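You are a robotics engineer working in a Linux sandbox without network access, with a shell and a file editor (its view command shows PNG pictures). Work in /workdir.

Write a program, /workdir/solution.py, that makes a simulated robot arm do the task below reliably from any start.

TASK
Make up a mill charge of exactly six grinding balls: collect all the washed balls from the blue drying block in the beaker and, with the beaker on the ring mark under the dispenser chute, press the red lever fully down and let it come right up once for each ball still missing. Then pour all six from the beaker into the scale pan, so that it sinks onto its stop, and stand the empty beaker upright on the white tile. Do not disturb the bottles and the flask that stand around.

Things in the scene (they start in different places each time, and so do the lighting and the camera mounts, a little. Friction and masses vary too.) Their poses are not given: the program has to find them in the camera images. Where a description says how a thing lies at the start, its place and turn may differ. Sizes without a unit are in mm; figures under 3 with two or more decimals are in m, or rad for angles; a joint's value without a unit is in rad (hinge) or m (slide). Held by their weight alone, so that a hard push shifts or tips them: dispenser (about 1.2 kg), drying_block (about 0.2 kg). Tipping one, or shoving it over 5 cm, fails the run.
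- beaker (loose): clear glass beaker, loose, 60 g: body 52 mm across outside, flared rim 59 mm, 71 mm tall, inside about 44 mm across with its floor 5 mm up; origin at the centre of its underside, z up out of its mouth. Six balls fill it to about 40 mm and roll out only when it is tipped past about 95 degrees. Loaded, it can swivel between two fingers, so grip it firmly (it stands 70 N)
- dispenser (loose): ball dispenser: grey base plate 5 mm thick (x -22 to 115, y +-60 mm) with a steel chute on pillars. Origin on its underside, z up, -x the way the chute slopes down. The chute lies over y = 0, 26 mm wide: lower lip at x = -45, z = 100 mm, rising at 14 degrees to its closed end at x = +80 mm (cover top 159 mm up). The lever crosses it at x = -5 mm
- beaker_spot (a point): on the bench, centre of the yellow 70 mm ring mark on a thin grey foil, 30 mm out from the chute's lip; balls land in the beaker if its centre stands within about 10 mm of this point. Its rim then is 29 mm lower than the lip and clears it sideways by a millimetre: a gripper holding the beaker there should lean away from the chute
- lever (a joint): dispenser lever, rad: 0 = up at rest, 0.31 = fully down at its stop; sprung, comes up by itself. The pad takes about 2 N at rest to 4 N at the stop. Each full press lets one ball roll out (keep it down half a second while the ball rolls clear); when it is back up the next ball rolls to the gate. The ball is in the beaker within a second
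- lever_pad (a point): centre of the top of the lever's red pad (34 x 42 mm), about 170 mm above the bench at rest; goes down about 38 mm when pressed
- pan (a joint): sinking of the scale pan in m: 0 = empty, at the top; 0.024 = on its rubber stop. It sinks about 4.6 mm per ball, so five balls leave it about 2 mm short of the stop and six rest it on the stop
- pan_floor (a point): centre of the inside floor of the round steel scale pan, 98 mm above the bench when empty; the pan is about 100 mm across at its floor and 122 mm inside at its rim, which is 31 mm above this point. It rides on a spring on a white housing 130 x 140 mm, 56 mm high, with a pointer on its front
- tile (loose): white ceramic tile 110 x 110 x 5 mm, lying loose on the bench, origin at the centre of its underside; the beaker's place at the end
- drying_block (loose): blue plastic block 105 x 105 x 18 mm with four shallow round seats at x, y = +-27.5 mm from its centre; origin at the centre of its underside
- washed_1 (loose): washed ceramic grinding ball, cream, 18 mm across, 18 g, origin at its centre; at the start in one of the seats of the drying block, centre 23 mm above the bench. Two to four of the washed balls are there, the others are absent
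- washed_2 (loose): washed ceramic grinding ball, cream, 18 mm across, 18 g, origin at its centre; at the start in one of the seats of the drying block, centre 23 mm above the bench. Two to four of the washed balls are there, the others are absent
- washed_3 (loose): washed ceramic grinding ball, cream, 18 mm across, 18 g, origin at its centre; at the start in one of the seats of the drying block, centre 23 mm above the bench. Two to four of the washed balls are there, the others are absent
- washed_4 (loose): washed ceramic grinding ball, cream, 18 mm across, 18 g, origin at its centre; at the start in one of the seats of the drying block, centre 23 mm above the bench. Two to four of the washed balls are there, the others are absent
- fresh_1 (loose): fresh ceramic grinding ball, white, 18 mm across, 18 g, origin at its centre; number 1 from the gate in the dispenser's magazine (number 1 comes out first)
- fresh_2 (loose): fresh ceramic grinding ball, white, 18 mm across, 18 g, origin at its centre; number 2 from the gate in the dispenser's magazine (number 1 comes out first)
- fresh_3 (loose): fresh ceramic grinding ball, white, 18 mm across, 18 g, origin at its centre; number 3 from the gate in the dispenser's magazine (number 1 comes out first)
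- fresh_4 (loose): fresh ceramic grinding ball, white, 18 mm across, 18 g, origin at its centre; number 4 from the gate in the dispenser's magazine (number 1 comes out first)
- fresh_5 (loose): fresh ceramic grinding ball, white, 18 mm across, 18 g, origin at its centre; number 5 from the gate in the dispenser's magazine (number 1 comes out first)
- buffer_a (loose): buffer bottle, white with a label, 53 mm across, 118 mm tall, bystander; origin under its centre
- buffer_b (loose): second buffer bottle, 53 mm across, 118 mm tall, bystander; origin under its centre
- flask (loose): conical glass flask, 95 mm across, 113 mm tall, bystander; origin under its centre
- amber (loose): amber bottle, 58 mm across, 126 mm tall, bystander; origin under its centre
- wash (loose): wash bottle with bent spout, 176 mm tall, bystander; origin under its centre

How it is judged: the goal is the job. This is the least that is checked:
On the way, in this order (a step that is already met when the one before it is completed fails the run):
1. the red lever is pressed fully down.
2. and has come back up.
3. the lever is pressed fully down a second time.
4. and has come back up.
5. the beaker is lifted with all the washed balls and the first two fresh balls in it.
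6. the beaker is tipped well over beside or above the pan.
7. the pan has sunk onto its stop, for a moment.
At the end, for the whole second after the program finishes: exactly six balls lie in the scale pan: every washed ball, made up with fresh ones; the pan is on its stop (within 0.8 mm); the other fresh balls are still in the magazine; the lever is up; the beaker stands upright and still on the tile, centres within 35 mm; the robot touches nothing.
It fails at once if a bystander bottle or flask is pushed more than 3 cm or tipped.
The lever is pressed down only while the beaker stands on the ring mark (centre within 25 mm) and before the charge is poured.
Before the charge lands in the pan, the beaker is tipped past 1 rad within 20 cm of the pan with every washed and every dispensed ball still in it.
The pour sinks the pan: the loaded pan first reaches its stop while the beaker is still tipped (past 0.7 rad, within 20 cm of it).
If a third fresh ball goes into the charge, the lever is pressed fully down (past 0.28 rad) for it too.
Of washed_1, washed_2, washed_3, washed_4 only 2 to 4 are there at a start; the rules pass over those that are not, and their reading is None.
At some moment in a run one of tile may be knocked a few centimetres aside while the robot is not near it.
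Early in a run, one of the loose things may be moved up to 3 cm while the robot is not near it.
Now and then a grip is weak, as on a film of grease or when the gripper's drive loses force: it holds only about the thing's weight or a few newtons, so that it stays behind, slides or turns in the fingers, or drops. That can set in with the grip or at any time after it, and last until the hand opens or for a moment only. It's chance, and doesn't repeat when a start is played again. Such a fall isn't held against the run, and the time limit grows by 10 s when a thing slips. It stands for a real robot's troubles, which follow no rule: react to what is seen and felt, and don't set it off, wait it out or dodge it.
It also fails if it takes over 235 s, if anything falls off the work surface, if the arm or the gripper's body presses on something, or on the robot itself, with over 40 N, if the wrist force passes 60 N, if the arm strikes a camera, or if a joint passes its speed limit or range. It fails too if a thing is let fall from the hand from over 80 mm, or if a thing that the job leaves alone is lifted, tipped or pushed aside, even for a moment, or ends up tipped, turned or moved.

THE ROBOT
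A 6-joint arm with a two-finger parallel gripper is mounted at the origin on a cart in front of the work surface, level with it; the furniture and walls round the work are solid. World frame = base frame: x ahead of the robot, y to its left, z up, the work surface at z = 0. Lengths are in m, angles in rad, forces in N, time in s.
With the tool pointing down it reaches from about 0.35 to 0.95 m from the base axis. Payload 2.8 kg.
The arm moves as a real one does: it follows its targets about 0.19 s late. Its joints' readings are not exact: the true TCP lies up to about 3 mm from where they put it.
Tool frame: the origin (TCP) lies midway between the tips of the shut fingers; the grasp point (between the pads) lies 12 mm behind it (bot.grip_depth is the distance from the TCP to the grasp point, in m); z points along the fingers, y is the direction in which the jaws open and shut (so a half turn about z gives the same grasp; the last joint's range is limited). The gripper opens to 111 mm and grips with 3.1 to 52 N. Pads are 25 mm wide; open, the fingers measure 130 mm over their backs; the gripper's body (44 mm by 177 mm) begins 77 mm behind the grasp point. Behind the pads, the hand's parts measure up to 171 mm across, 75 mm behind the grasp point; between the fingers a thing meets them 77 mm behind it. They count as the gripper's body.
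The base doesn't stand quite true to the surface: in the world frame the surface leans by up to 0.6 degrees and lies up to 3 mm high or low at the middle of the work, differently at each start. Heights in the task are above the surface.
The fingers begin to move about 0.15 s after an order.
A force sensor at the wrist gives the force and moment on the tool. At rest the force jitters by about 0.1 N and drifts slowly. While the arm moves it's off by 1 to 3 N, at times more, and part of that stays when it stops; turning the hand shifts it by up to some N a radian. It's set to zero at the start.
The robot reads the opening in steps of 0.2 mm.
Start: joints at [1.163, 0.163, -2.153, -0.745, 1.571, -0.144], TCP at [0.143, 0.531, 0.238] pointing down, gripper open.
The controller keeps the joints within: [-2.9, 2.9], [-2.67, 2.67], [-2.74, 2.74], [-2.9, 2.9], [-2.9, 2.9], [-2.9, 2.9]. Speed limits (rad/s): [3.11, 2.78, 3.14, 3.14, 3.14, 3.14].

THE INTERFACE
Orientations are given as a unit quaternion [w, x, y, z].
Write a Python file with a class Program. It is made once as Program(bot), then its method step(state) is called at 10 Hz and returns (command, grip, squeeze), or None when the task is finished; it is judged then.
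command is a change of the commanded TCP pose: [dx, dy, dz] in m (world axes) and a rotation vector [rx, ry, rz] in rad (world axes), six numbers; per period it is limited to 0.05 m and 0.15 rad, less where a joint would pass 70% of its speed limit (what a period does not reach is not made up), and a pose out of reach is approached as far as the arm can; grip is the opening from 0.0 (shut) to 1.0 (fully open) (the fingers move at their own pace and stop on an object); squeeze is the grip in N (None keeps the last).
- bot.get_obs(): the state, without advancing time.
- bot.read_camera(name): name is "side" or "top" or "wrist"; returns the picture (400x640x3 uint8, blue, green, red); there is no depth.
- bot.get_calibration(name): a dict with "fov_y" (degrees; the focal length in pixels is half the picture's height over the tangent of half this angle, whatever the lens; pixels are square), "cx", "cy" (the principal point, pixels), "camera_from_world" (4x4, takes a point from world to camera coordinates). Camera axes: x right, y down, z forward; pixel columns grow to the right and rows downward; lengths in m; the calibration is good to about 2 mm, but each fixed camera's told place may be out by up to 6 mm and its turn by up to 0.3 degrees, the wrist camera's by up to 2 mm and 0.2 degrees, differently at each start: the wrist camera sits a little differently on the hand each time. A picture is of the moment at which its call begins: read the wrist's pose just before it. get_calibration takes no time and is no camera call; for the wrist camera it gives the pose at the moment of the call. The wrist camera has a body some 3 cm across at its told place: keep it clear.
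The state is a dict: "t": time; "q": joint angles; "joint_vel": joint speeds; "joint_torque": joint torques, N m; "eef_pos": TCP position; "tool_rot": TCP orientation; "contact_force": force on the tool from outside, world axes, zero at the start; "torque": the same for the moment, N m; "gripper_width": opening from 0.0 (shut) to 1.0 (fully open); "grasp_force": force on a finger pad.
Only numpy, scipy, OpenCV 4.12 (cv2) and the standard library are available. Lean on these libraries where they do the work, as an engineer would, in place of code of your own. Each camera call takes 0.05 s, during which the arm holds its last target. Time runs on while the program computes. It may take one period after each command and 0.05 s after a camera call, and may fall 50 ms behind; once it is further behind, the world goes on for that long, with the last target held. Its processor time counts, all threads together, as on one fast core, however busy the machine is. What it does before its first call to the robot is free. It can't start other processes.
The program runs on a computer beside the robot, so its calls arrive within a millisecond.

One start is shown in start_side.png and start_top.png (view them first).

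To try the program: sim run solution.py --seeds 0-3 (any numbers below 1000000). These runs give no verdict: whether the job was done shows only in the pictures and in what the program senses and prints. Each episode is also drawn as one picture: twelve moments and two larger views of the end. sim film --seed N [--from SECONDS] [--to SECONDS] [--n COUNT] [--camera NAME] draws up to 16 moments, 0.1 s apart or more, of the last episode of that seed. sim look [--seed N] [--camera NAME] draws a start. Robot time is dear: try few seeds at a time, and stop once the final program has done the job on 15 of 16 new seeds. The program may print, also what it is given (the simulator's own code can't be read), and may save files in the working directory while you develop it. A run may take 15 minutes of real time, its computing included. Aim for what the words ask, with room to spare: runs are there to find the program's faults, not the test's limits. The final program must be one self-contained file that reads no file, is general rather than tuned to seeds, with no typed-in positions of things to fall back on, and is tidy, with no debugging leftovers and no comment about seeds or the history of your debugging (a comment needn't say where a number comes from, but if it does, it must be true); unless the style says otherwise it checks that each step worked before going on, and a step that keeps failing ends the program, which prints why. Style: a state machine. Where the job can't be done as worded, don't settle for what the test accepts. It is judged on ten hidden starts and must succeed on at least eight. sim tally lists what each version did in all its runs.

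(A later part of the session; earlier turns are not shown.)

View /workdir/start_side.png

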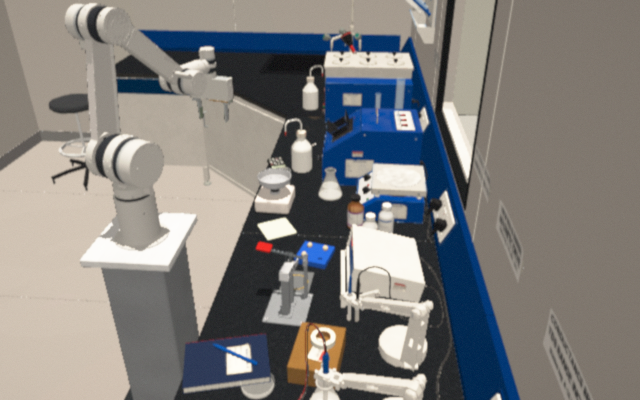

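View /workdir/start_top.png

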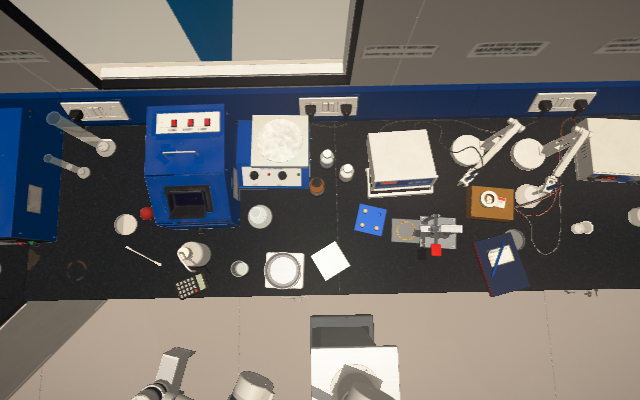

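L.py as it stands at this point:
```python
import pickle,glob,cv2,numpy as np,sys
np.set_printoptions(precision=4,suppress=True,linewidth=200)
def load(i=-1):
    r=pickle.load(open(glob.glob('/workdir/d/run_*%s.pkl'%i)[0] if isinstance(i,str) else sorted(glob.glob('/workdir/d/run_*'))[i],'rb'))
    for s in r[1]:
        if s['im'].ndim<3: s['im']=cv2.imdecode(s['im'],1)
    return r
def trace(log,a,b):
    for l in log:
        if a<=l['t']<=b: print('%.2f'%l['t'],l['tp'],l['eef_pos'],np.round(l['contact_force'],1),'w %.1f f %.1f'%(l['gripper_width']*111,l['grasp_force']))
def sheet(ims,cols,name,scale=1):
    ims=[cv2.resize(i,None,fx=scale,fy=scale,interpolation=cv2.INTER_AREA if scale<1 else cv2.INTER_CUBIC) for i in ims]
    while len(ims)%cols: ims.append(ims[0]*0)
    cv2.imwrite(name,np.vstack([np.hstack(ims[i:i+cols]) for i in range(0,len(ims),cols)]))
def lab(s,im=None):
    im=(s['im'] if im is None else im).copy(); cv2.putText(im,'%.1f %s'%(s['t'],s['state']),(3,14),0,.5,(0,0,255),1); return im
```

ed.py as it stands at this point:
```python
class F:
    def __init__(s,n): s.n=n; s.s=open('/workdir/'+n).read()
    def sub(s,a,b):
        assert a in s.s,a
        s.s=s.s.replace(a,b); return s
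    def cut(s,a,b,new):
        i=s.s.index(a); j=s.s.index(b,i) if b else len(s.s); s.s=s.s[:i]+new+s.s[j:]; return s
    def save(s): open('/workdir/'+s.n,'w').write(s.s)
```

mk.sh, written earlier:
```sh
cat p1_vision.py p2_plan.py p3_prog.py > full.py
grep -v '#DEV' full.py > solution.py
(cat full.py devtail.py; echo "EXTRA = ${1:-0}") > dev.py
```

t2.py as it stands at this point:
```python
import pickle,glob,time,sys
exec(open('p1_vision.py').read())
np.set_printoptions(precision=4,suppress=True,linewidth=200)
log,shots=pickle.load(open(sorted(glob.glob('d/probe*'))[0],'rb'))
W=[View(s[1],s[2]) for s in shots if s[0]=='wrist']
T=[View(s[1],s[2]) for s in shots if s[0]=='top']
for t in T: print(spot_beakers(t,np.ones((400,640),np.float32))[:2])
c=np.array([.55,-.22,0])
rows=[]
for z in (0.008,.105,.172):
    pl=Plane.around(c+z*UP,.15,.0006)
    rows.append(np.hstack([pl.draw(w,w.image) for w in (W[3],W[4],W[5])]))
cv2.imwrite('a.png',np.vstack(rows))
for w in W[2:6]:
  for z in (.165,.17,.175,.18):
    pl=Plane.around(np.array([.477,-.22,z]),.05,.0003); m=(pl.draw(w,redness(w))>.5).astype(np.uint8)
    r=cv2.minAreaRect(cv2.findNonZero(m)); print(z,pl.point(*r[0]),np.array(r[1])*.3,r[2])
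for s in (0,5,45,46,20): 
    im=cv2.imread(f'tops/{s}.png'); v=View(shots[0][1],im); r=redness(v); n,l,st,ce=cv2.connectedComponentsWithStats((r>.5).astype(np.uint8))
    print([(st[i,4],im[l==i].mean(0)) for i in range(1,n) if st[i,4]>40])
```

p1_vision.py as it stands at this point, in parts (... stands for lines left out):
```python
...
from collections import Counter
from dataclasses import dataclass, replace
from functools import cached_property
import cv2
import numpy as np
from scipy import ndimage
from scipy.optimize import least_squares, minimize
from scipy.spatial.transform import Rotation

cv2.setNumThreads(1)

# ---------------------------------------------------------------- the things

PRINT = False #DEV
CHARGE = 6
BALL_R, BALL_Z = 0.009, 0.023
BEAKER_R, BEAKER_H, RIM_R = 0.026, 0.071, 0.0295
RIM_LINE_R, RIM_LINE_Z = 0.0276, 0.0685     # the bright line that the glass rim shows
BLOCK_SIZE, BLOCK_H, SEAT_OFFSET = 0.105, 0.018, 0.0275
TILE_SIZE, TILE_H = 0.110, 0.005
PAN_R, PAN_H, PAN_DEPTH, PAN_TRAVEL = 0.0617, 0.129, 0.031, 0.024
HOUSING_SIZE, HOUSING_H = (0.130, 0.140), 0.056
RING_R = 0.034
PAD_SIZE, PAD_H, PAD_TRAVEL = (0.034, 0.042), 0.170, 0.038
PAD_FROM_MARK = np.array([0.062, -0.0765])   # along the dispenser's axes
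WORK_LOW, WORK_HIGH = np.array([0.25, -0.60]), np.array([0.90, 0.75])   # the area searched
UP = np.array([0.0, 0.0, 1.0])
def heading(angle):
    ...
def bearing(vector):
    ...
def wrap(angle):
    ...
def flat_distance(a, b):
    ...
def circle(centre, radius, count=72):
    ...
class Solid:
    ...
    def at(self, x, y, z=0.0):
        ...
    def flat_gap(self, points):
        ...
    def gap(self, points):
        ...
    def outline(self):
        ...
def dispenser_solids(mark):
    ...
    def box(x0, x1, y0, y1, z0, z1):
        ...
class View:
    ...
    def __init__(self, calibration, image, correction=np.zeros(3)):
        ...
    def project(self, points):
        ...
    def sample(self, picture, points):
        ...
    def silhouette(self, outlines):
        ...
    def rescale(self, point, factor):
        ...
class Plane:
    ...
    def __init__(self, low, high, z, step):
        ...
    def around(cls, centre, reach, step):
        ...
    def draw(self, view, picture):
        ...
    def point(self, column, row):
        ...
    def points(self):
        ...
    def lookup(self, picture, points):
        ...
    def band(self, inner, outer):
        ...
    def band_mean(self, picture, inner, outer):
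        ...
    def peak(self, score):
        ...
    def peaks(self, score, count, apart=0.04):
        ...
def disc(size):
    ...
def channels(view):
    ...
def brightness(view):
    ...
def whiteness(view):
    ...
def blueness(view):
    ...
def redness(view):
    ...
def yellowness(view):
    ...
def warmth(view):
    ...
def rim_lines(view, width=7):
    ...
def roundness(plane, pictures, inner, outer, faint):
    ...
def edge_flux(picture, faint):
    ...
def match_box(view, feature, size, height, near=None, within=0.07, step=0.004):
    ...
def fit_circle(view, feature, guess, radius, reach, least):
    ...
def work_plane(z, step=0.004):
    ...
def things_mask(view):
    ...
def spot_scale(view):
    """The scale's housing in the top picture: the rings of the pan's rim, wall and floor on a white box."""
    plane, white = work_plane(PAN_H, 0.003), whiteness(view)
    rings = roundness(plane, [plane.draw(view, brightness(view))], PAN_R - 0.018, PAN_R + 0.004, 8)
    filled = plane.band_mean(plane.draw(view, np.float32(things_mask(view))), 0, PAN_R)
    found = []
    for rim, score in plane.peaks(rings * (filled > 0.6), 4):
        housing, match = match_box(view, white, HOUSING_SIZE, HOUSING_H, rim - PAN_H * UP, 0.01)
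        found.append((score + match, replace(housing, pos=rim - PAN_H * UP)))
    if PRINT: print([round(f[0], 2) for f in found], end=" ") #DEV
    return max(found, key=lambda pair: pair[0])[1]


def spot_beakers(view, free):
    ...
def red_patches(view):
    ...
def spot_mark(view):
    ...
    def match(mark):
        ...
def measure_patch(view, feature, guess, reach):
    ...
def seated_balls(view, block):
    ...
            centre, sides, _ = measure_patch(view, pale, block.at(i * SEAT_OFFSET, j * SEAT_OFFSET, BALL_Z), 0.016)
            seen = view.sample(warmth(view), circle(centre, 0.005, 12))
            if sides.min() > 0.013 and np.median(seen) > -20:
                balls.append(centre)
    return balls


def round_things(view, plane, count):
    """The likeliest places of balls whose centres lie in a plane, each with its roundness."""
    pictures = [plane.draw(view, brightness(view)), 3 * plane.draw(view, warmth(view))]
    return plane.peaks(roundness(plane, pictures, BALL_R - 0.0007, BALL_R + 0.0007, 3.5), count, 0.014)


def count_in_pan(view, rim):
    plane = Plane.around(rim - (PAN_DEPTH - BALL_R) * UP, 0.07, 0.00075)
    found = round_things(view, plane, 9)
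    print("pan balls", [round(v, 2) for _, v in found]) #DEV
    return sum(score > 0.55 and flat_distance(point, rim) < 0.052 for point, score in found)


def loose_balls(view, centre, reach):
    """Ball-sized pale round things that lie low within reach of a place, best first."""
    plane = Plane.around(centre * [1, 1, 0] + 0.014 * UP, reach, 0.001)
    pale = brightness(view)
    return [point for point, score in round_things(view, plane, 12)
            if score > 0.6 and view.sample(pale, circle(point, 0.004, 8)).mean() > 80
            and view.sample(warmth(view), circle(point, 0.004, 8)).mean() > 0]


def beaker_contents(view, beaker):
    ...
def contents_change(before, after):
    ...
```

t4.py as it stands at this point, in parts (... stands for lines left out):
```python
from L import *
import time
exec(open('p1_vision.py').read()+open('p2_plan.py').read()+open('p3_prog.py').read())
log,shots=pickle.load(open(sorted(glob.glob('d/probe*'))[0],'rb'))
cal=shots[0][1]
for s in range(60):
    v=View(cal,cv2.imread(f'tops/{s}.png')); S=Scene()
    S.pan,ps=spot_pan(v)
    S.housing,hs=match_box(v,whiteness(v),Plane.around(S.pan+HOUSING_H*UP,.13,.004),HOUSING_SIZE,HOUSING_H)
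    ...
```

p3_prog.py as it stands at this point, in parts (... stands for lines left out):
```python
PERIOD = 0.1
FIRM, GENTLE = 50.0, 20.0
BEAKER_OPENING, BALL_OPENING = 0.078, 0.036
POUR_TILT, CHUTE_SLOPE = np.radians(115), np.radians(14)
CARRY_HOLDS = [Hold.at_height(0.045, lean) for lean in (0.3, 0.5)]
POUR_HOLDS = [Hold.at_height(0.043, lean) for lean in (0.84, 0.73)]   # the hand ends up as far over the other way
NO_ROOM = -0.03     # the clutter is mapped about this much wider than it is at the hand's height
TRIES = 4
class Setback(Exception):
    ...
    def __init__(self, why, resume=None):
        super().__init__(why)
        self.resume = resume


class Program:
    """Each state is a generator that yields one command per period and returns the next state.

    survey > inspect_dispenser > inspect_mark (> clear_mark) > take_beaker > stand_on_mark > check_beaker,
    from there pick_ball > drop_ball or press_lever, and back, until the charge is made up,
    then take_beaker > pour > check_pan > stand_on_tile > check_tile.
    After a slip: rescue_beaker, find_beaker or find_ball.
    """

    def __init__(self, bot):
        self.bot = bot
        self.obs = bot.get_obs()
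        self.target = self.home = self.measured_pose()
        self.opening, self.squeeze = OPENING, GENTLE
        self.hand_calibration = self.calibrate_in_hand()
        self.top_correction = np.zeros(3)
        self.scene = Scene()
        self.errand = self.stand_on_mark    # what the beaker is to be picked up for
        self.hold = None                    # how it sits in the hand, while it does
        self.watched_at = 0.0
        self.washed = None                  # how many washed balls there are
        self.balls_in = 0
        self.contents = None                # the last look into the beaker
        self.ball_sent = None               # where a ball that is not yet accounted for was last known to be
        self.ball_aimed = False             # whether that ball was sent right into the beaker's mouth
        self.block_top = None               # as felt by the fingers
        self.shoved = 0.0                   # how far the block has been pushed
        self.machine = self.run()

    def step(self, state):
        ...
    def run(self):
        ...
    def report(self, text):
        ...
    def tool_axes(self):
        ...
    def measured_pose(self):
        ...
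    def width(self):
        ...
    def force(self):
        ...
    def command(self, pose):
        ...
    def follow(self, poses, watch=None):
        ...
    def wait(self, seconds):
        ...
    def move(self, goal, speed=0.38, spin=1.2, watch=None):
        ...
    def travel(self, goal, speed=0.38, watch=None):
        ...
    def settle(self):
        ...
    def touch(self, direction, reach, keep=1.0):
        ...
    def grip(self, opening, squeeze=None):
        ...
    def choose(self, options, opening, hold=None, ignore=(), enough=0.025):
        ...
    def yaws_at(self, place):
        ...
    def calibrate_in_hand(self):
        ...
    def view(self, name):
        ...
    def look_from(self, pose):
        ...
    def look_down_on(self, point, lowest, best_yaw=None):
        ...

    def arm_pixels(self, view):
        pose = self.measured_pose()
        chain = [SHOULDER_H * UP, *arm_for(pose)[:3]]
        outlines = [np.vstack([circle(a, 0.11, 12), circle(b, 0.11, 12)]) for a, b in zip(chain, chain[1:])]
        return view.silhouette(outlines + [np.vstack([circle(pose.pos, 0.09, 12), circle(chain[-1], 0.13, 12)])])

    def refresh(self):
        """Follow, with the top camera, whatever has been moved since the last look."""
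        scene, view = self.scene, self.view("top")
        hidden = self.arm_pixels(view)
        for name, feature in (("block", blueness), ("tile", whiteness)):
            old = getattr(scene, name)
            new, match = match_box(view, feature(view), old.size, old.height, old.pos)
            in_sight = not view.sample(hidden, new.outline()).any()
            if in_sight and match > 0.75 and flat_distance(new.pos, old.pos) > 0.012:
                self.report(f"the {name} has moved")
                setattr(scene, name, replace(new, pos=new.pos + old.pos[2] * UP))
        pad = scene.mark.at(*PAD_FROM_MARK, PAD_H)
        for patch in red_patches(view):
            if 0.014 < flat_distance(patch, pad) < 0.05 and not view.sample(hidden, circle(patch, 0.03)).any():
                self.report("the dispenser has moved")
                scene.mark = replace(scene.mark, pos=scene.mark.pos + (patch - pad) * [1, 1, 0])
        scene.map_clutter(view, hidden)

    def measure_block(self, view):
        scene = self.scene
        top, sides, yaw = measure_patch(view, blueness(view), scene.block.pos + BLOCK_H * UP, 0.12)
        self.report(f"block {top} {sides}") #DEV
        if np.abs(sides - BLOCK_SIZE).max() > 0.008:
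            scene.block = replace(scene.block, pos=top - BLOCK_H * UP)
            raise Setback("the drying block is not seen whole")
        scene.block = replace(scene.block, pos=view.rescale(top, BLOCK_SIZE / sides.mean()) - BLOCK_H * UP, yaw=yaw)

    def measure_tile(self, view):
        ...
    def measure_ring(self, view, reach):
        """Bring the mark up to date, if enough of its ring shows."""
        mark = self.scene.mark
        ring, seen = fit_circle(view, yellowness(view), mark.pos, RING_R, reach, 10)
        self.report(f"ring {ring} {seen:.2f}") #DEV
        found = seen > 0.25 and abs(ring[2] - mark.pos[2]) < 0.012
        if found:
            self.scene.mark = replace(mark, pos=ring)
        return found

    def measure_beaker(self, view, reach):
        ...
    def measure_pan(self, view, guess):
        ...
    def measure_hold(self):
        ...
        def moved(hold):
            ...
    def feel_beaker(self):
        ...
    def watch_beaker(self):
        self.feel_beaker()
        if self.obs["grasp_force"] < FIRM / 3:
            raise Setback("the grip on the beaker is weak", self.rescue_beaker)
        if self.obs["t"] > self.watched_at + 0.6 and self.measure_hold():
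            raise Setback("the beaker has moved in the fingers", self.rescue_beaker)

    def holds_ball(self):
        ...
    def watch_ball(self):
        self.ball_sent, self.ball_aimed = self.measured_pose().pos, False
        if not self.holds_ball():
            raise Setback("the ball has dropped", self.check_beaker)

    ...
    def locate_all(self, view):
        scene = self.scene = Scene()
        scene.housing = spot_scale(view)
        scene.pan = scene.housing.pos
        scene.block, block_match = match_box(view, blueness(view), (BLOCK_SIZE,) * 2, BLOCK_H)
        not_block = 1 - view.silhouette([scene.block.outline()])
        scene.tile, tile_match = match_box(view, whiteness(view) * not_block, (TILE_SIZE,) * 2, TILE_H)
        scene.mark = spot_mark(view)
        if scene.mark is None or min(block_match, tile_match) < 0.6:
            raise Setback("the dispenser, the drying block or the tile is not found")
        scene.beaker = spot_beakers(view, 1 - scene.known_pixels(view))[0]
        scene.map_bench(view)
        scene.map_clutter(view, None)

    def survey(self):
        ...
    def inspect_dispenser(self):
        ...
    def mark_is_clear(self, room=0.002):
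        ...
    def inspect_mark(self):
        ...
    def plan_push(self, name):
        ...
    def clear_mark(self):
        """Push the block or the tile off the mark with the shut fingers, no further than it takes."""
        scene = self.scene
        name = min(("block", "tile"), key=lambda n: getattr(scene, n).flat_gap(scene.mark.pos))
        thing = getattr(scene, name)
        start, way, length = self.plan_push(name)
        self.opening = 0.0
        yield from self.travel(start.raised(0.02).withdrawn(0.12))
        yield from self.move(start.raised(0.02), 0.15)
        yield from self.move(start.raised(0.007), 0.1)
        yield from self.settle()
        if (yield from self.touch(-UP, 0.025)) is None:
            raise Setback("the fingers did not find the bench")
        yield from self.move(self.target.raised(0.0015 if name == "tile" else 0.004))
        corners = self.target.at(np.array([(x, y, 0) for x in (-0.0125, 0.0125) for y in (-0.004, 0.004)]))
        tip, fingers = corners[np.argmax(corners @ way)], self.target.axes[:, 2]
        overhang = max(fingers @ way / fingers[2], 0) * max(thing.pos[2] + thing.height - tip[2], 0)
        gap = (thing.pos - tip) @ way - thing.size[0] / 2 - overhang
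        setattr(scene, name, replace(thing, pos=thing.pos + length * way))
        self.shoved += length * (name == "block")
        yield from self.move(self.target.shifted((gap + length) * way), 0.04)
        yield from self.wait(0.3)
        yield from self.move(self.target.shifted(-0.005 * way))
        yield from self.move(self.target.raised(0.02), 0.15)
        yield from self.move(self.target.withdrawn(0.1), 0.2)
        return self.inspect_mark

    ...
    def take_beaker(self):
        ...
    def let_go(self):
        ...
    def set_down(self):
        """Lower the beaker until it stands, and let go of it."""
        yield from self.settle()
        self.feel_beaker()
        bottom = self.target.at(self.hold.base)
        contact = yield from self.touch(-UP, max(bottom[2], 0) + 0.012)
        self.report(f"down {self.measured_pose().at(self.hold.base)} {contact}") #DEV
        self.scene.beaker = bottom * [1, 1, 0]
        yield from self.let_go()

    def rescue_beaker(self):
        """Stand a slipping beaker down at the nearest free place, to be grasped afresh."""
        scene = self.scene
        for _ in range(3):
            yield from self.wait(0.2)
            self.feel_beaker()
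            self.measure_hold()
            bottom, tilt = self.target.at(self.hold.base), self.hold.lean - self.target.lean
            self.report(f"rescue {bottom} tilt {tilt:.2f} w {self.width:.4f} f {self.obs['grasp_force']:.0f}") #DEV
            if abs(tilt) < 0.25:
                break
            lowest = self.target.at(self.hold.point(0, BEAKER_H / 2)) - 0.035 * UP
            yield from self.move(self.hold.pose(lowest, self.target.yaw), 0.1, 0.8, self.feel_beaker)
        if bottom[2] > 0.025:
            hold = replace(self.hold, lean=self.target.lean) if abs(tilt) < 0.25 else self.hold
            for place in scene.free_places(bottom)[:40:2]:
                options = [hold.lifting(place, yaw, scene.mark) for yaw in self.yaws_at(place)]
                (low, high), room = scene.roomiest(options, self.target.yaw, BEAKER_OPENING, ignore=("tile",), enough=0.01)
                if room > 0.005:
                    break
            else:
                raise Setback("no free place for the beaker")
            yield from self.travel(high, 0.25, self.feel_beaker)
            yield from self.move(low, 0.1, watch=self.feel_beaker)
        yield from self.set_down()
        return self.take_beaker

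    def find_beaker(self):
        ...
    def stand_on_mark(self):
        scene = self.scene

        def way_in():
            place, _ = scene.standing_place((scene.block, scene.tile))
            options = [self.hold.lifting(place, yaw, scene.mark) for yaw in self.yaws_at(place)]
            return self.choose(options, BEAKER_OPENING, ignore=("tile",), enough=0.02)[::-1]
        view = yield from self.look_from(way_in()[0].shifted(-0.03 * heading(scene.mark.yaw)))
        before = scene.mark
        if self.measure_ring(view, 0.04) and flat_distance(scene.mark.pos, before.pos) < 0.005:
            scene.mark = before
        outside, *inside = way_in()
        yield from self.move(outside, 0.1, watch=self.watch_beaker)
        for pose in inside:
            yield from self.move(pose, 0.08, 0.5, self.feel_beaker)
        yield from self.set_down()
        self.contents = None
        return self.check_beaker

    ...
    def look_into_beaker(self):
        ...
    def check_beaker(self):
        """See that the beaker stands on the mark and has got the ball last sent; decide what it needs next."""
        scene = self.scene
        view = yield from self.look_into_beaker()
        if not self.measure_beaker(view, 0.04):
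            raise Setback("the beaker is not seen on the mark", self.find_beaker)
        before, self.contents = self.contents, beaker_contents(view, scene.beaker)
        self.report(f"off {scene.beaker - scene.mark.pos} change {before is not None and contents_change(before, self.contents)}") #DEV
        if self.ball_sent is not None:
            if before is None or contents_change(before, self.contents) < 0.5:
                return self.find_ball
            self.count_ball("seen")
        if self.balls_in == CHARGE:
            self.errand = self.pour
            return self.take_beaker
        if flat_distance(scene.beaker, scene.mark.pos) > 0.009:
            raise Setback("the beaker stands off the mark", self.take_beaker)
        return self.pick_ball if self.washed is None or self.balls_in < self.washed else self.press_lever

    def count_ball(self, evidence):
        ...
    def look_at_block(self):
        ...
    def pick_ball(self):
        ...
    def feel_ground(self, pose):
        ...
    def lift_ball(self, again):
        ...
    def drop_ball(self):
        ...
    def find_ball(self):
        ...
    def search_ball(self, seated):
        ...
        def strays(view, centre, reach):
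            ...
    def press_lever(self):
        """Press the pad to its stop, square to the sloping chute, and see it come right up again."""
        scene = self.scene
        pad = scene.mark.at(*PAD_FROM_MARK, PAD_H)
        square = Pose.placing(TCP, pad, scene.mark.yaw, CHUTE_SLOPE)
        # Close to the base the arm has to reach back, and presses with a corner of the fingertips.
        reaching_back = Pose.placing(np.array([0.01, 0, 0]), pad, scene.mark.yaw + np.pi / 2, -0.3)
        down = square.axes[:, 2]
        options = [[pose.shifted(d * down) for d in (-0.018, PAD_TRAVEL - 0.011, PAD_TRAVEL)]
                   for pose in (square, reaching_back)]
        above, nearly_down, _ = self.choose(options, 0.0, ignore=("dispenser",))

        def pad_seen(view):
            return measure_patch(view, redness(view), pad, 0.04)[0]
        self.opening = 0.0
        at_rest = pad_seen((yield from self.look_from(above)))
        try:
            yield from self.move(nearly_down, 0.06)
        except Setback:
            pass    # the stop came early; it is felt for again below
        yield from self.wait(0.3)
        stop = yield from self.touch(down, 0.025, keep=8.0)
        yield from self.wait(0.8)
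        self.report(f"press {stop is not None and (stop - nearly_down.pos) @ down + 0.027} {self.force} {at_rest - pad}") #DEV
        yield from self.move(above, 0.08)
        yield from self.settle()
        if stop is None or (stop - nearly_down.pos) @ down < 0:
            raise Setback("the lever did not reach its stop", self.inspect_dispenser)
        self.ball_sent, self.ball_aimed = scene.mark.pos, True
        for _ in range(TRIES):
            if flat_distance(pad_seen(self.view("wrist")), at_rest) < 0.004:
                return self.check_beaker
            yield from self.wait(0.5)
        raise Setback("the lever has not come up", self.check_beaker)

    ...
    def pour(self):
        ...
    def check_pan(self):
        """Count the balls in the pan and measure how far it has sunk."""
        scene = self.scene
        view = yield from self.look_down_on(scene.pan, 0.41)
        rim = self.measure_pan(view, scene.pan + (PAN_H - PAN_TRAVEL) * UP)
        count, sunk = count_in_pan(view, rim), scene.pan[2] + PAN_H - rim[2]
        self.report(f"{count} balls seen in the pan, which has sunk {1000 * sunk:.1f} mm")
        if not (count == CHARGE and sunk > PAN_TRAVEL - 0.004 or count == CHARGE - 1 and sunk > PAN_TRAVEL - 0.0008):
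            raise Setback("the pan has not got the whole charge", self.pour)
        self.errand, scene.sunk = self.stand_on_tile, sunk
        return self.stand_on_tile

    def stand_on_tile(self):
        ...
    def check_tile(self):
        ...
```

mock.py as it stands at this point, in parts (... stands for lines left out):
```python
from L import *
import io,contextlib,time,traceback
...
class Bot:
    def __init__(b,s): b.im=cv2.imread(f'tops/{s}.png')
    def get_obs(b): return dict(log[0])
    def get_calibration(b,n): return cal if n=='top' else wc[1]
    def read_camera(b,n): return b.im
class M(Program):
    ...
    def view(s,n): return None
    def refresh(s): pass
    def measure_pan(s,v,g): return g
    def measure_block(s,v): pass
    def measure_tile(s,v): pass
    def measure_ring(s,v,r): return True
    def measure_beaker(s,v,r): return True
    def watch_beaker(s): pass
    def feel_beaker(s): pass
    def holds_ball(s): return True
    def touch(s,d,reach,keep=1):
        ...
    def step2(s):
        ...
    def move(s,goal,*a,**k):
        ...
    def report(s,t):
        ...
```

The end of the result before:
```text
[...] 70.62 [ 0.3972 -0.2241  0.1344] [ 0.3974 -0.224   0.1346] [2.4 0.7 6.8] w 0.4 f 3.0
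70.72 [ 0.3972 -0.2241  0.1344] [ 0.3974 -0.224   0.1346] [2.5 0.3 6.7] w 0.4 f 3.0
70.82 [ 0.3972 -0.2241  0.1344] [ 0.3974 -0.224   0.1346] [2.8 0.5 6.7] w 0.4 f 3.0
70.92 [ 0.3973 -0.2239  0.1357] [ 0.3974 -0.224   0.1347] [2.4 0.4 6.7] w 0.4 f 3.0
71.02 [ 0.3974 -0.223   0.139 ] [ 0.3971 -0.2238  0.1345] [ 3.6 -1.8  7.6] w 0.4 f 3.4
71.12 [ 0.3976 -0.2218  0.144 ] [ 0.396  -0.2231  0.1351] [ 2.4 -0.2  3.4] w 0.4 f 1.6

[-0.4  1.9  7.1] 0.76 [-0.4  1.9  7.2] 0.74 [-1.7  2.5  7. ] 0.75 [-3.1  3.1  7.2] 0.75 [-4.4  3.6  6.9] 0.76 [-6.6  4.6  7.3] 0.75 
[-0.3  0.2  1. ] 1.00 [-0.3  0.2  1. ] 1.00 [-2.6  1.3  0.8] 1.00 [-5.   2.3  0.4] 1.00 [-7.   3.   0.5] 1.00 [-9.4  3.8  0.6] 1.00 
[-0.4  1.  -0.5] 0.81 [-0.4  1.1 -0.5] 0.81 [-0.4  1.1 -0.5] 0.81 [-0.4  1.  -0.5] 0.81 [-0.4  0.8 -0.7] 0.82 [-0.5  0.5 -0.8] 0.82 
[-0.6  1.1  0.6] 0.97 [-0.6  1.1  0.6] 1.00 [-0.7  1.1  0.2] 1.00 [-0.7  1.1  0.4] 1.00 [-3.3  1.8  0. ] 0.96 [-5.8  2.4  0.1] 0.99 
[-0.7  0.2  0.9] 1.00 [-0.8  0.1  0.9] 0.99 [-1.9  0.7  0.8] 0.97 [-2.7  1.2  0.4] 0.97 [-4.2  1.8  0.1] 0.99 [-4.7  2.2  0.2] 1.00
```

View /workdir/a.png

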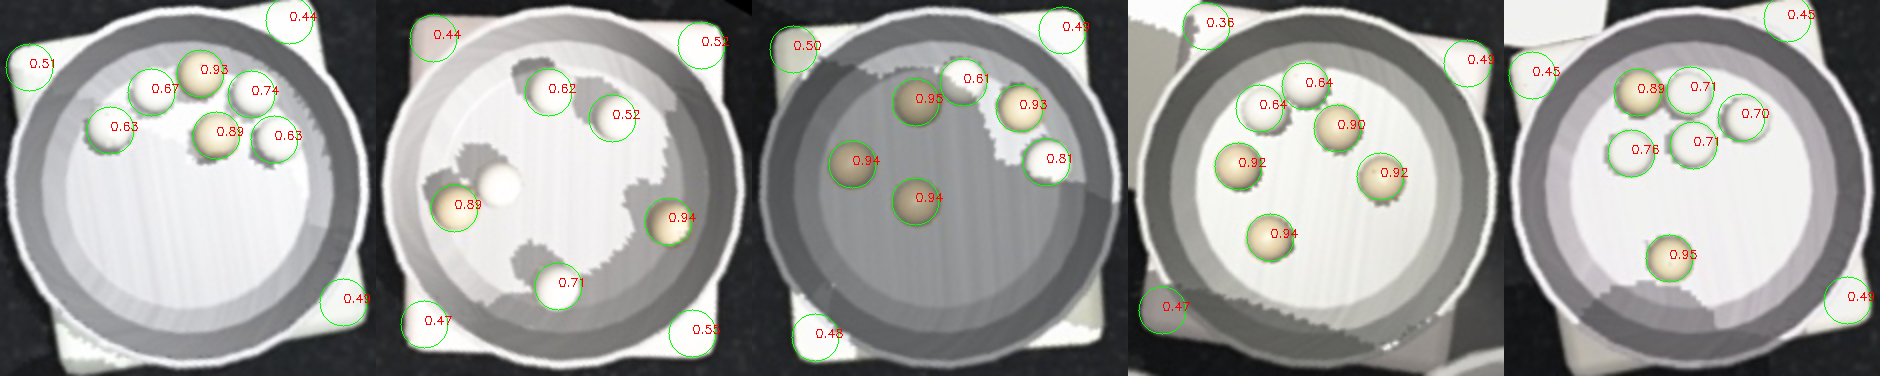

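```bash
cd /workdir; cat dev.py > exp.py; cat >> exp.py <<'E'
_Q=Program
class Program(_Q):
    k=0
    def pick_ball(s):
        s.washed=0
        return s.press_lever
        yield
    def spy(s):
        v=_P.view(s,'wrist'); m=s.scene.mark
        pl=Plane.around(m.at(.15,0,.155),.025,.0005); im=pl.draw(v,brightness(v))
        pl2=Plane.around(m.at(.056,.048,.165),.018,.0005); im2=pl2.draw(v,brightness(v))
        o=s.measured_pose().pos
        print('   ',(s.target.pos*1000).round(1),(o*1000).round(1),s.force.round(1))
    def press_lever(self):
        scene = self.scene; k=self.k; self.k+=1
        if k==5: return None
        pad = scene.mark.at(*PAD_FROM_MARK, PAD_H)
        sq = Pose.placing(TCP, pad, scene.mark.yaw, CHUTE_SLOPE); down = sq.axes[:, 2]
        if k==3: sq=Pose.placing(np.array([0.01, 0, 0]), pad, scene.mark.yaw + np.pi / 2, -0.3)
        if k==2: sq=sq.shifted(.008*heading(scene.mark.yaw+np.pi/2))
        above,nd=[sq.shifted(d*down) for d in (-.018,PAD_TRAVEL-.011)]
        self.opening=0
        yield from self.look_from(above)
        def ring():
            v=_P.view(self,'wrist'); print('   ring',fit_circle(v,yellowness(v),scene.mark.pos,RING_R,.02,10), measure_patch(v,redness(v),pad,.04)[0])
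        ring()
        yield from self.move(nd,.06 if k==0 else .04)
        yield from self.wait(.3); ring()
        if k!=4:
            yield from self.touch(down,.025,keep=8.)
        else:
            st=self.target; rest=self.force
            for d in np.arange(0,.025,.0005):
                yield from self.command(st.shifted(d*down))
                if (rest-self.force)@down>2: break
            yield from self.command(st.shifted((self.obs['eef_pos']-st.pos)@down*down-.001*down))
        yield from self.wait(.8); ring()
        if k>0:
            yield from self.move(self.target.shifted(-.006*down),.01); ring()
        yield from self.move(above,.08 if k==0 else .05)
        yield from self.settle(); ring()
        v=yield from self.look_into_beaker(); self.measure_ring(v,.02)
        return self.press_lever
E
sim run exp.py --seeds 11 > o.txt; grep -A100 press_lever o.txt | grep -v '^--'; python3 -c "
from L import *
log,sh,m=load('1559'); trace(log,70.9,72.3)"
```

```text
      26.5 s  press_lever
       ring (array([ 0.4842, -0.1695, -0.001 ]), np.float64(0.5138888888888888)) [ 0.3962 -0.2179  0.1691]
       ring (array([ 0.4866, -0.1693, -0.0047]), np.float64(0.2777777777777778)) [ 0.391  -0.2279  0.1691]
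       ring (array([ 0.4858, -0.1695, -0.0025]), np.float64(0.3055555555555556)) [ 0.3901 -0.2318  0.1691]
       ring (array([ 0.4819, -0.1683, -0.0012]), np.float64(0.4861111111111111)) [ 0.3949 -0.2184  0.1691]
      37.2 s  ring [ 0.4825 -0.167  -0.0005] 1.00
      37.2 s  press_lever
       ring (array([ 0.482 , -0.1682, -0.0015]), np.float64(0.5138888888888888)) [ 0.3948 -0.2184  0.1695]
       ring (array([ 0.4842, -0.168 , -0.0047]), np.float64(0.2916666666666667)) [ 0.3895 -0.2279  0.1695]
       ring (array([ 0.4834, -0.1684, -0.0022]), np.float64(0.3194444444444444)) [ 0.3885 -0.2321  0.1695]
       ring (array([ 0.4814, -0.1681, -0.001 ]), np.float64(0.3055555555555556)) [ 0.3878 -0.2307  0.1695]
       ring (array([ 0.482 , -0.1681, -0.0014]), np.float64(0.4583333333333333)) [ 0.3949 -0.2184  0.1695]
      49.9 s  ring [ 0.4826 -0.1668 -0.0003] 1.00
      49.9 s  press_lever
       ring (array([ 0.482 , -0.1681, -0.0011]), np.float64(0.4027777777777778)) [ 0.3952 -0.2184  0.1697]
       ring (array([ 0.4829, -0.1686,  0.0002]), np.float64(0.3055555555555556)) [ 0.3911 -0.2282  0.1697]
       ring (array([ 0.4833, -0.1687, -0.0001]), np.float64(0.25)) [ 0.3908 -0.2322  0.1697]
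       ring (array([ 0.4817, -0.1684,  0.0001]), np.float64(0.2916666666666667)) [ 0.3899 -0.2308  0.1697]
       ring (array([ 0.4824, -0.1681, -0.0013]), np.float64(0.3888888888888889)) [ 0.3955 -0.2184  0.1697]
      62.6 s  ring [ 0.4829 -0.1668 -0.0002] 1.00
      62.6 s  press_lever
       ring (array([ 0.4793, -0.1706, -0.001 ]), np.float64(0.4166666666666667)) [ 0.3973 -0.2207  0.1698]
       ring (array([ 0.4801, -0.1703, -0.0015]), np.float64(0.3472222222222222)) [ 0.4135 -0.2316  0.1698]
       ring (array([ 0.4801, -0.1702, -0.0012]), np.float64(0.3888888888888889)) [ 0.4231 -0.2389  0.1698]
       ring (array([ 0.4787, -0.1691, -0.0009]), np.float64(0.375)) [ 0.4217 -0.2371  0.1698]
       ring (array([ 0.479 , -0.1697, -0.0012]), np.float64(0.4166666666666667)) [ 0.3988 -0.2201  0.1698]
      78.0 s  ring [ 0.4827 -0.166  -0.0001] 0.94
      78.0 s  press_lever
       ring (array([ 0.4818, -0.1674, -0.0005]), np.float64(0.4583333333333333)) [ 0.395  -0.2175  0.1699]
       ring (array([ 0.4834, -0.1674, -0.002 ]), np.float64(0.3472222222222222)) [ 0.3896 -0.227   0.1699]
       ring (array([ 0.4838, -0.1672, -0.0029]), np.float64(0.3194444444444444)) [ 0.3888 -0.2312  0.1699]
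       ring (array([ 0.4816, -0.1668, -0.0026]), np.float64(0.3194444444444444)) [ 0.3879 -0.2296  0.1699]
       ring (array([ 0.4812, -0.1669, -0.0012]), np.float64(0.3888888888888889)) [ 0.3946 -0.2178  0.1699]
      91.4 s  ring [ 0.4818 -0.1656 -0.0003] 0.93
      91.4 s  press_lever
      91.4 s  done: six balls in the pan, beaker on the tile
seed 11 drawn, picture: /workdir/pics/film_15_11.png
1 run
70.92 [ 0.3973 -0.2239  0.1357] [ 0.3974 -0.224   0.1347] [2.4 0.4 6.7] w 0.4 f 3.0
71.02 [ 0.3974 -0.223   0.139 ] [ 0.3971 -0.2238  0.1345] [ 3.6 -1.8  7.6] w 0.4 f 3.4
71.12 [ 0.3976 -0.2218  0.144 ] [ 0.396  -0.2231  0.1351] [ 2.4 -0.2  3.4] w 0.4 f 1.6
71.22 [ 0.3979 -0.2203  0.1501] [ 0.3948 -0.2223  0.138 ] [ 2.3 -0.4  2.3] w 0.4 f 1.5
71.32 [ 0.3982 -0.2186  0.157 ] [ 0.3937 -0.2213  0.1433] [0.7 0.5 2. ] w 0.4 f 1.3
71.42 [ 0.3985 -0.2169  0.1641] [ 0.3945 -0.2197  0.1504] [-0.4  0.6  2.8] w 0.4 f 1.2
71.52 [ 0.3988 -0.2152  0.1709] [ 0.3953 -0.2181  0.1576] [2.4 1.  1.8] w 0.4 f 0.9
71.62 [ 0.3991 -0.2137  0.1771] [ 0.3957 -0.2164  0.1645] [ 1.3 -0.1  1.2] w 0.4 f 0.7
71.72 [ 0.3993 -0.2125  0.182 ] [ 0.396  -0.2147  0.171 ] [-0.3 -0.4  1.9] w 0.4 f 0.0
71.82 [ 0.3995 -0.2117  0.1854] [ 0.3961 -0.2131  0.1766] [-0.4  0.5 -0.3] w 0.4 f 0.0
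71.92 [ 0.3995 -0.2114  0.1866] [ 0.3975 -0.2121  0.1819] [0.  0.3 0.1] w 0.4 f 0.0
72.02 [ 0.3995 -0.2114  0.1866] [ 0.3986 -0.2116  0.1853] [ 0.4 -0.   0.3] w 0.4 f 0.0
72.12 [ 0.3995 -0.2114  0.1866] [ 0.3991 -0.2111  0.1863] [-0.2 -0.2  0.1] w 0.4 f 0.0
72.22 [ 0.3995 -0.2114  0.1866] [ 0.3992 -0.2108  0.1863] [-0.3 -0.1  0.4] w 0.4 f 0.0
```

```bash
cd /workdir; python3 - <<'E'
from ed import F
f=F('p1_vision.py')
f.sub('''        housing, match = match_box(view, white, HOUSING_SIZE, HOUSING_H, rim - PAN_H * UP, 0.01)
        found.append((score + match, replace(housing, pos=rim - PAN_H * UP)))
    if PRINT: print([round(f[0], 2) for f in found], end=" ") #DEV
    return max(found, key=lambda pair: pair[0])[1]
''','''        housing, match = match_box(view, white, HOUSING_SIZE, HOUSING_H, rim - PAN_H * UP, 0.02)
        found.append((score + match, housing.pos))
    rough = max(found, key=lambda pair: pair[0])[1]
    return match_box(view, white, HOUSING_SIZE, HOUSING_H, rough, 0.01, 0.002)[0]
''').sub("PRINT = False #DEV\n","")
f.cut("def round_things","def loose_balls",'''def ball_outlines(view, centre, reach, step, count):
    """The likeliest places of balls level with centre and within reach of it, each with its roundness."""
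    plane = Plane.around(centre, reach + 0.015, step)
    pictures = [plane.draw(view, brightness(view)), 3 * plane.draw(view, warmth(view))]
    score = roundness(plane, pictures, BALL_R - 0.0007, BALL_R + 0.0007, 2.5)
    return plane.peaks(score * (np.linalg.norm(plane.points() - centre, axis=2) < reach), count, 0.015)


def count_in_pan(view, rim):
    found = ball_outlines(view, rim - (PAN_DEPTH - BALL_R) * UP, 0.046, 0.00075, CHARGE + 2)
    print("pan balls", [round(v, 2) for _, v in found]) #DEV
    return sum(score > 0.5 for _, score in found)


''')
f.sub('''    plane = Plane.around(centre * [1, 1, 0] + 0.014 * UP, reach, 0.001)
    pale = brightness(view)
    return [point for point, score in round_things(view, plane, 12)
            if score > 0.6 and view.sample(pale, circle(point, 0.004, 8)).mean() > 80
            and view.sample(warmth(view), circle(point, 0.004, 8)).mean() > 0]
''','''    pale, warm = brightness(view), warmth(view)
    return [point for point, score in ball_outlines(view, centre * [1, 1, 0] + 0.014 * UP, reach, 0.001, 15)
            if score > 0.6 and view.sample(pale, circle(point, 0.004, 8)).mean() > 70
            and view.sample(warm, circle(point, 0.004, 8)).mean() > 0]
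''')
f.save()
f=F('p3_prog.py')
f.sub("yield from self.move(nearly_down, 0.06)","yield from self.move(nearly_down, 0.05)")
f.sub("        yield from self.move(above, 0.08)\n","        yield from self.move(self.target.shifted(-0.006 * down), 0.01)     # slowly, or the pad drags the dispenser\n        yield from self.move(above, 0.05)\n")
f.sub("        yield from self.wait(0.8)\n","        yield from self.wait(0.6)\n")
f.sub('''        if found:
            self.scene.mark = replace(mark, pos=ring)
''','''        if found and seen < 0.7:    # a short arc tells little of the ring's distance
            ring = view.rescale(ring, (view.eye[2] - self.scene.pan[2]) / (view.eye[2] - ring[2]))
        if found:
            self.scene.mark = replace(mark, pos=ring)
''').sub("abs(ring[2] - mark.pos[2]) < 0.012","abs(ring[2] - self.scene.pan[2]) < 0.02")
f.sub('''        view = yield from self.look_from(way_in()[0].shifted(-0.03 * heading(scene.mark.yaw)))
        before = scene.mark
        if self.measure_ring(view, 0.04) and flat_distance(scene.mark.pos, before.pos) < 0.005:
            scene.mark = before
''','''        self.measure_ring((yield from self.look_from(way_in()[0].shifted(-0.03 * heading(scene.mark.yaw)))), 0.04)
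''')
f.sub('''        before, self.contents = self.contents''','''        self.measure_ring(view, 0.025)
        before, self.contents = self.contents''')
f.sub("flat_distance(scene.beaker, scene.mark.pos) > 0.009","flat_distance(scene.beaker, scene.mark.pos) > 0.0085")
f.sub('''self.move(self.target.withdrawn(0.1), 0.2)
        return self.inspect_mark''','''self.move(self.target.withdrawn(0.1), 0.2)
        return self.inspect_dispenser''')
f.cut("    def refresh(self)","    def measure_block",'''    def refresh(self):
        """Follow, with the top camera, whatever has been moved since the last look."""
        scene, view = self.scene, self.view("top")
        hidden = self.arm_pixels(view)

        def follow(name, new):
            old = getattr(scene, name)
            if flat_distance(new.pos, self.seen_from_top[name]) > 0.01 and flat_distance(new.pos, old.pos) > 0.01:
                self.report(f"the {name} has moved")
                setattr(scene, name, replace(new, pos=new.pos * [1, 1, 0] + old.pos[2] * UP))
            self.seen_from_top[name] = new.pos
        for name, feature in (("block", blueness), ("tile", whiteness)):
            old = getattr(scene, name)
            new, match = match_box(view, feature(view), old.size, old.height, old.pos * [1, 1, 0])
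            if match > 0.75 and not view.sample(hidden, new.outline()).any():
                follow(name, new)
        pad = scene.mark.at(*PAD_FROM_MARK, PAD_H)
        for patch in red_patches(view):
            if flat_distance(patch, pad) < 0.05 and not view.sample(hidden, circle(patch, 0.03)).any():
                follow("mark", replace(scene.mark, pos=scene.mark.pos + patch - pad))
        scene.map_clutter(view, hidden)

''')
f.sub("        scene.map_bench(view)\n","        self.seen_from_top = {name: getattr(scene, name).pos for name in (\"block\", \"tile\", \"mark\")}\n        scene.map_bench(view)\n")
f.sub("        self.scene = Scene()\n        self.errand","        self.scene = Scene()\n        self.seen_from_top = {}             # where the top camera last saw the things that it follows\n        self.errand")
f.sub("max(bottom[2], 0) + 0.012","max(bottom[2] - self.scene.pan[2], 0) + 0.013")
f.sub('''        scene = self.scene
        for _ in range(3):
            yield from self.wait(0.2)
''','''        scene = self.scene
        for _ in range(3):
            yield from self.wait(0.2)
''')
f.sub('''            raise Setback("the grip on the beaker is weak", self.rescue_beaker)''','''            raise Setback("the grip on the beaker is weak", self.check_grip)''')
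f.sub('''    def rescue_beaker(self):''','''    def check_grip(self):
        """Go on only if the grip is firm again, the beaker sits as before and is well off the bench."""
        yield from self.wait(0.2)
        self.feel_beaker()
        firm = self.obs["grasp_force"] > 0.8 * FIRM and not self.measure_hold()
        return self.errand if firm and self.target.at(self.hold.base)[2] > 0.04 else self.rescue_beaker

    def rescue_beaker(self):''')
f.sub('''        for _ in range(3):
            yield from self.wait(0.2)
            self.feel_beaker()
''','''        for _ in range(3):
            self.feel_beaker()
''').sub("0.1, 0.8, self.feel_beaker)\n","0.1, 0.8, self.feel_beaker)\n            yield from self.wait(0.3)\n")
f.sub("count == CHARGE and sunk","count >= CHARGE and sunk")
f.sub("After a slip: rescue_beaker,","After a slip: check_grip, rescue_beaker,")
f.save()
E
sh mk.sh; sed -i 's/    def feel_beaker(s): pass/    def feel_beaker(s): pass\n    def measure_hold(s): return False/' mock.py; python3 mock.py 55 | tail -12
cat dev.py > exp.py; cat >> exp.py <<'E'
_Q=Program
class Program(_Q):
    dropped=0; loosened=0; t0=None
    def step(s,st):
        r=super().step(st)
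        if r is None: return r
        c,g,q=r
        if s.name=='drop_ball' and s.dropped<4 and s.balls_in==0 and np.linalg.norm(c[:2])>.008:
            s.dropped+=1
        if 2<=s.dropped<6 and s.name in('drop_ball','check_beaker'): 
            s.dropped+=1; g=.25
        if s.name=='pour' and s.hold and s.loosened==0 and s.hold.lean-s.target.lean>(.9 if s.washed%2 else 1.5): s.loosened=1
        if s.loosened==1:
            if s.hold is None: s.loosened=2
            else: q=3.1
        return c,g,q
E
sim run exp.py --seeds 0,7,9 > o.txt; grep -v -E 'balls \[a|  block \[|  width|  beaker \[| room |  ring| off ' o.txt
```

```text
 116.7 s  take_beaker
 118.3 s  grasp room 37 yaw -1.31
 118.3 s  grasp room 38 yaw -1.31
 120.9 s  width 0.0520 f 50
 121.9 s  stand_on_tile
 123.7 s  room 17 yaw -1.57 lean 0.30
 127.5 s  down [ 0.498 -0.024  0.008] [ 0.498  -0.0274  0.042 ]
 128.6 s  check_tile
 130.1 s  the beaker stands 0 mm from the tile's centre
 130.1 s  done: six balls in the pan, beaker on the tile

55  130.1 s  done: six balls in the pan, beaker on the tile cpu 0.64 {} ['setback: no room at the tile for a hand that leans so far'] 
seed 0: ran (171.64 s, 1.84 s of it while the program computed)
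  peaks (forces smoothed over 0.04 s; joint_speed as a share of its limit): {'wrist_N': 44.59, 'joint_speed': 0.51}
  printed:
    id 1799226635338
       0.0 s  survey
       4.0 s  pan [0.467  0.3048 0.1328] 0.83
       4.0 s  inspect_dispenser
       7.2 s  inspect_mark
       7.2 s  take_beaker
      16.4 s  stand_on_mark
      26.8 s  down [ 0.5254 -0.1745  0.0044] [ 0.5255 -0.1776  0.0381]
      28.1 s  check_beaker
      29.3 s  pick_ball
      34.4 s  ground [0.577  0.0274 0.0197] [0.5769 0.0269 0.0265]
      36.3 s  drop_ball
      37.2 s  setback: the ball has dropped
      37.2 s  check_beaker
      38.3 s  find_ball
      42.5 s  stray [ 0.5349 -0.0274  0.014 ] [array([ 0.5339, -0.0264,  0.014 ])]
      46.8 s  ground [ 0.5341 -0.0261  0.0016] [ 0.5339 -0.0264  0.0115]
      48.8 s  drop_ball
      52.0 s  check_beaker
      53.2 s  ball 1 is in the beaker (seen)
      53.2 s  pick_ball
      59.1 s  drop_ball
      62.8 s  check_beaker
      64.0 s  ball 2 is in the beaker (seen)
      64.0 s  pick_ball
      68.8 s  drop_ball
      72.6 s  check_beaker
      73.8 s  ball 3 is in the beaker (seen)
      73.8 s  press_lever
      80.8 s  press 0.0383118931530577 [ 2.2996 -0.6304  5.8813] [-0.0032 -0.0031  0.    ]
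      83.8 s  check_beaker
      86.2 s  ball 4 is in the beaker (seen)
      86.2 s  press_lever
      93.1 s  press 0.03839325521352194 [-1.1903  2.5456  6.9048] [-0.0032 -0.003   0.    ]
      96.1 s  check_beaker
      98.6 s  ball 5 is in the beaker (seen)
      98.6 s  press_lever
     105.6 s  press 0.038373372350891576 [ 2.3228 -0.8522  5.7442] [-0.0032 -0.003   0.    ]
     108.6 s  check_beaker
     111.0 s  ball 6 is in the beaker (seen)
     111.0 s  take_beaker
     117.0 s  pour
     123.6 s  setback: the grip on the beaker is weak
     123.6 s  check_grip
     123.8 s  rescue_beaker
     123.8 s  rescue [0.467  0.3949 0.167 ] tilt 0.96 w 0.0511 f 4
     126.0 s  rescue [0.467  0.3658 0.1523] tilt 0.00 w 0.0511 f 3
     130.4 s  down [0.3946 0.4255 0.0084] [0.4016 0.4208 0.0429]
     131.7 s  take_beaker
     131.7 s  the tile has moved
     137.1 s  setback: the grip on the beaker is weak
     137.1 s  check_grip
     137.3 s  rescue_beaker
     137.3 s  rescue [0.3956 0.4264 0.01  ] tilt 0.00 w 0.0508 f 5
     139.0 s  down [0.396  0.4268 0.0105] [0.4037 0.4239 0.044 ]
     140.3 s  take_beaker
     146.7 s  pour
     153.5 s  hold Hold(base=array([-0.0352, -0.0001,  0.0153]), lean=np.float64(0.8851268900830892)) 25 / Hold(base=array([-0.0314, -0.0002,  0.0217]), lean=np.float64(0.7780591683098464)) 29
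     157.7 s  check_pan
     159.1 s  pan [0.4668 0.3046 0.1086] 0.72
    pan balls [0.95, 0.95, 0.94, 0.83, 0.77, 0.71, 0.34, 0.27]
     159.1 s  6 balls seen in the pan, which has sunk 24.2 mm
     159.1 s  stand_on_tile
     161.6 s  tile [0.438 0.012 0.   ] 0.90
     166.8 s  down [0.4392 0.0124 0.0106] [0.4407 0.0043 0.0453]
     168.1 s  check_tile
     170.2 s  tile [0.44  0.012 0.   ] 0.92
     170.2 s  the beaker stands 1 mm from the tile's centre
     170.2 s  done: six balls in the pan, beaker on the tile
seed 7: ran (196.59 s, 1.59 s of it while the program computed)
  peaks (forces smoothed over 0.04 s; joint_speed as a share of its limit): {'wrist_N': 21.82, 'joint_speed': 0.43}
  printed:
    id 1799226635566
       0.0 s  survey
       3.9 s  pan [0.5985 0.1282 0.1305] 0.86
       3.9 s  inspect_dispenser
       6.5 s  inspect_mark
       8.0 s  take_beaker
      14.6 s  stand_on_mark
      24.0 s  down [ 0.5429 -0.1972  0.0026] [ 0.5421 -0.2004  0.0349]
      25.3 s  check_beaker
      26.4 s  pick_ball
      31.4 s  ground [ 0.5768 -0.1249  0.0167] [ 0.5764 -0.1252  0.024 ]
      33.3 s  drop_ball
      34.3 s  setback: the ball has dropped
      34.3 s  check_beaker
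      35.4 s  find_ball
      39.7 s  stray [ 0.6044 -0.2059  0.014 ] [array([ 0.6044, -0.2059,  0.014 ])]
      44.3 s  ground [ 0.6047 -0.2063  0.0024] [ 0.6044 -0.2066  0.0105]
      46.3 s  drop_ball
      50.1 s  check_beaker
      52.0 s  ball 1 is in the beaker (seen)
      52.0 s  take_beaker
      55.5 s  setback: the grip on the beaker is weak
      55.5 s  check_grip
      55.7 s  rescue_beaker
      55.7 s  rescue [ 0.539  -0.2071  0.0049] tilt 0.00 w 0.0550 f 4
      57.5 s  down [ 0.5397 -0.207   0.0046] [ 0.5394 -0.2104  0.0369]
      58.8 s  take_beaker
      64.8 s  stand_on_mark
      70.7 s  down [ 0.5424 -0.197   0.0025] [ 0.5416 -0.2002  0.0359]
      72.0 s  check_beaker
      73.1 s  pick_ball
      80.1 s  setback: the grip on the ball did not hold
      80.1 s  pick_ball
      87.3 s  drop_ball
      91.9 s  check_beaker
      93.1 s  ball 2 is in the beaker (seen)
      93.1 s  pick_ball
      97.7 s  drop_ball
     100.8 s  check_beaker
     102.0 s  ball 3 is in the beaker (seen)
     102.0 s  pick_ball
     108.1 s  drop_ball
     112.7 s  check_beaker
     114.6 s  ball 4 is in the beaker (seen)
     114.6 s  press_lever
     121.7 s  press 0.039113655623935276 [0.2764 1.3282 6.185 ] [-0.004  -0.0037  0.    ]
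     124.7 s  check_beaker
     127.1 s  ball 5 is in the beaker (seen)
     127.1 s  press_lever
     134.1 s  press 0.038345613000568636 [-0.0441  1.3068  6.1817] [-0.004  -0.0033  0.    ]
     137.1 s  check_beaker
     139.6 s  ball 6 is in the beaker (seen)
     139.6 s  take_beaker
     145.5 s  pour
     152.6 s  setback: the grip on the beaker is weak
     152.6 s  check_grip
     152.8 s  rescue_beaker
     152.8 s  rescue [0.6211 0.2125 0.17  ] tilt 1.52 w 0.0511 f 3
     156.0 s  rescue [0.6119 0.1782 0.1366] tilt 0.00 w 0.0508 f 3
     160.7 s  down [0.5394 0.2654 0.0073] [0.5428 0.2575 0.0395]
     162.0 s  take_beaker
     162.0 s  the tile has moved
     168.7 s  pour
     176.1 s  hold Hold(base=array([-0.0364, -0.0009,  0.0092]), lean=np.float64(0.9524055709573439)) 26 / Hold(base=array([-0.0316, -0.0013,  0.0207]), lean=np.float64(0.7892283445897192)) 31
     179.5 s  check_pan
     180.9 s  pan [0.5996 0.1281 0.1067] 0.79
    pan balls [0.95, 0.94, 0.93, 0.88, 0.81, 0.76, 0.35, 0.31]
     180.9 s  6 balls seen in the pan, which has sunk 23.8 mm
     180.9 s  stand_on_tile
     182.8 s  tile [0.404 0.04  0.   ] 0.89
     191.8 s  down [0.4044 0.0407 0.0072] [0.405  0.0492 0.0409]
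     193.1 s  check_tile
     195.1 s  tile [0.402 0.036 0.   ] 0.89
     195.1 s  the beaker stands 4 mm from the tile's centre
     195.1 s  done: six balls in the pan, beaker on the tile
seed 9: ran (139.12 s, 1.68 s of it while the program computed)
  peaks (forces smoothed over 0.04 s; joint_speed as a share of its limit): {'wrist_N': 16.1, 'joint_speed': 0.37}
  printed:
    id 1799226635341
       0.0 s  survey
       3.8 s  pan [0.5521 0.2001 0.1289] 0.88
       3.8 s  inspect_dispenser
       6.5 s  inspect_mark
       8.0 s  take_beaker
      15.1 s  stand_on_mark
      24.3 s  down [ 0.5224 -0.1497  0.004 ] [ 0.5232 -0.1527  0.0373]
      25.6 s  check_beaker
      26.8 s  pick_ball
      31.7 s  ground [ 0.5598 -0.0647  0.0182] [ 0.5595 -0.0651  0.0249]
      33.6 s  drop_ball
      34.6 s  setback: the ball has dropped
      34.6 s  check_beaker
      35.7 s  find_ball
      42.5 s  stray [ 0.613 -0.218  0.014] [array([ 0.612, -0.218,  0.014])]
      49.0 s  ground [ 0.6057 -0.214   0.0033] [ 0.6057 -0.2144  0.0158]
      51.0 s  drop_ball
      56.1 s  check_beaker
      58.0 s  ball 1 is in the beaker (seen)
      58.0 s  pick_ball
      62.6 s  drop_ball
      66.7 s  check_beaker
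      68.6 s  ball 2 is in the beaker (seen)
      68.6 s  pick_ball
      73.2 s  drop_ball
      77.5 s  check_beaker
      78.7 s  ball 3 is in the beaker (seen)
      78.7 s  press_lever
      85.6 s  press 0.03743019496724668 [0.6625 0.2974 5.5898] [-0.0005 -0.0019  0.    ]
      88.5 s  check_beaker
      90.9 s  ball 4 is in the beaker (seen)
      90.9 s  press_lever
      97.7 s  press 0.03760044949676523 [-1.7165  1.7283  6.2502] [-0.0012 -0.0017  0.    ]
     100.6 s  check_beaker
     103.1 s  ball 5 is in the beaker (seen)
     103.1 s  press_lever
     109.9 s  press 0.03760618465756844 [-2.5668  2.4533  5.997 ] [-0.0016 -0.0014  0.    ]
     112.8 s  check_beaker
     115.2 s  ball 6 is in the beaker (seen)
     115.2 s  take_beaker
     121.2 s  pour
     127.0 s  setback: the grip on the beaker is weak
     127.0 s  check_grip
     127.2 s  rescue_beaker
     127.2 s  hold Hold(base=array([-0.0283, -0.0009,  0.0147]), lean=np.float64(0.83103043650482)) 21 / Hold(base=array([ 0.0313, -0.0019,  0.04  ]), lean=np.float64(-0.29478627686789544)) 31
     127.2 s  rescue [0.5539 0.23   0.1329] tilt -0.17 w 0.0508 f 3
     132.3 s  down [0.5226 0.3129 0.0025] [0.5201 0.3391 0.043 ]
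     133.6 s  take_beaker
     135.0 s  the tile has moved
     135.0 s  take_beaker
     136.3 s  take_beaker
     137.0 s  take_beaker
seed 0 drawn, picture: /workdir/pics/film_18_0.png
seed 7 drawn, picture: /workdir/pics/film_18_7.png
seed 9 drawn, picture: /workdir/pics/film_18_9.png
3 run
```

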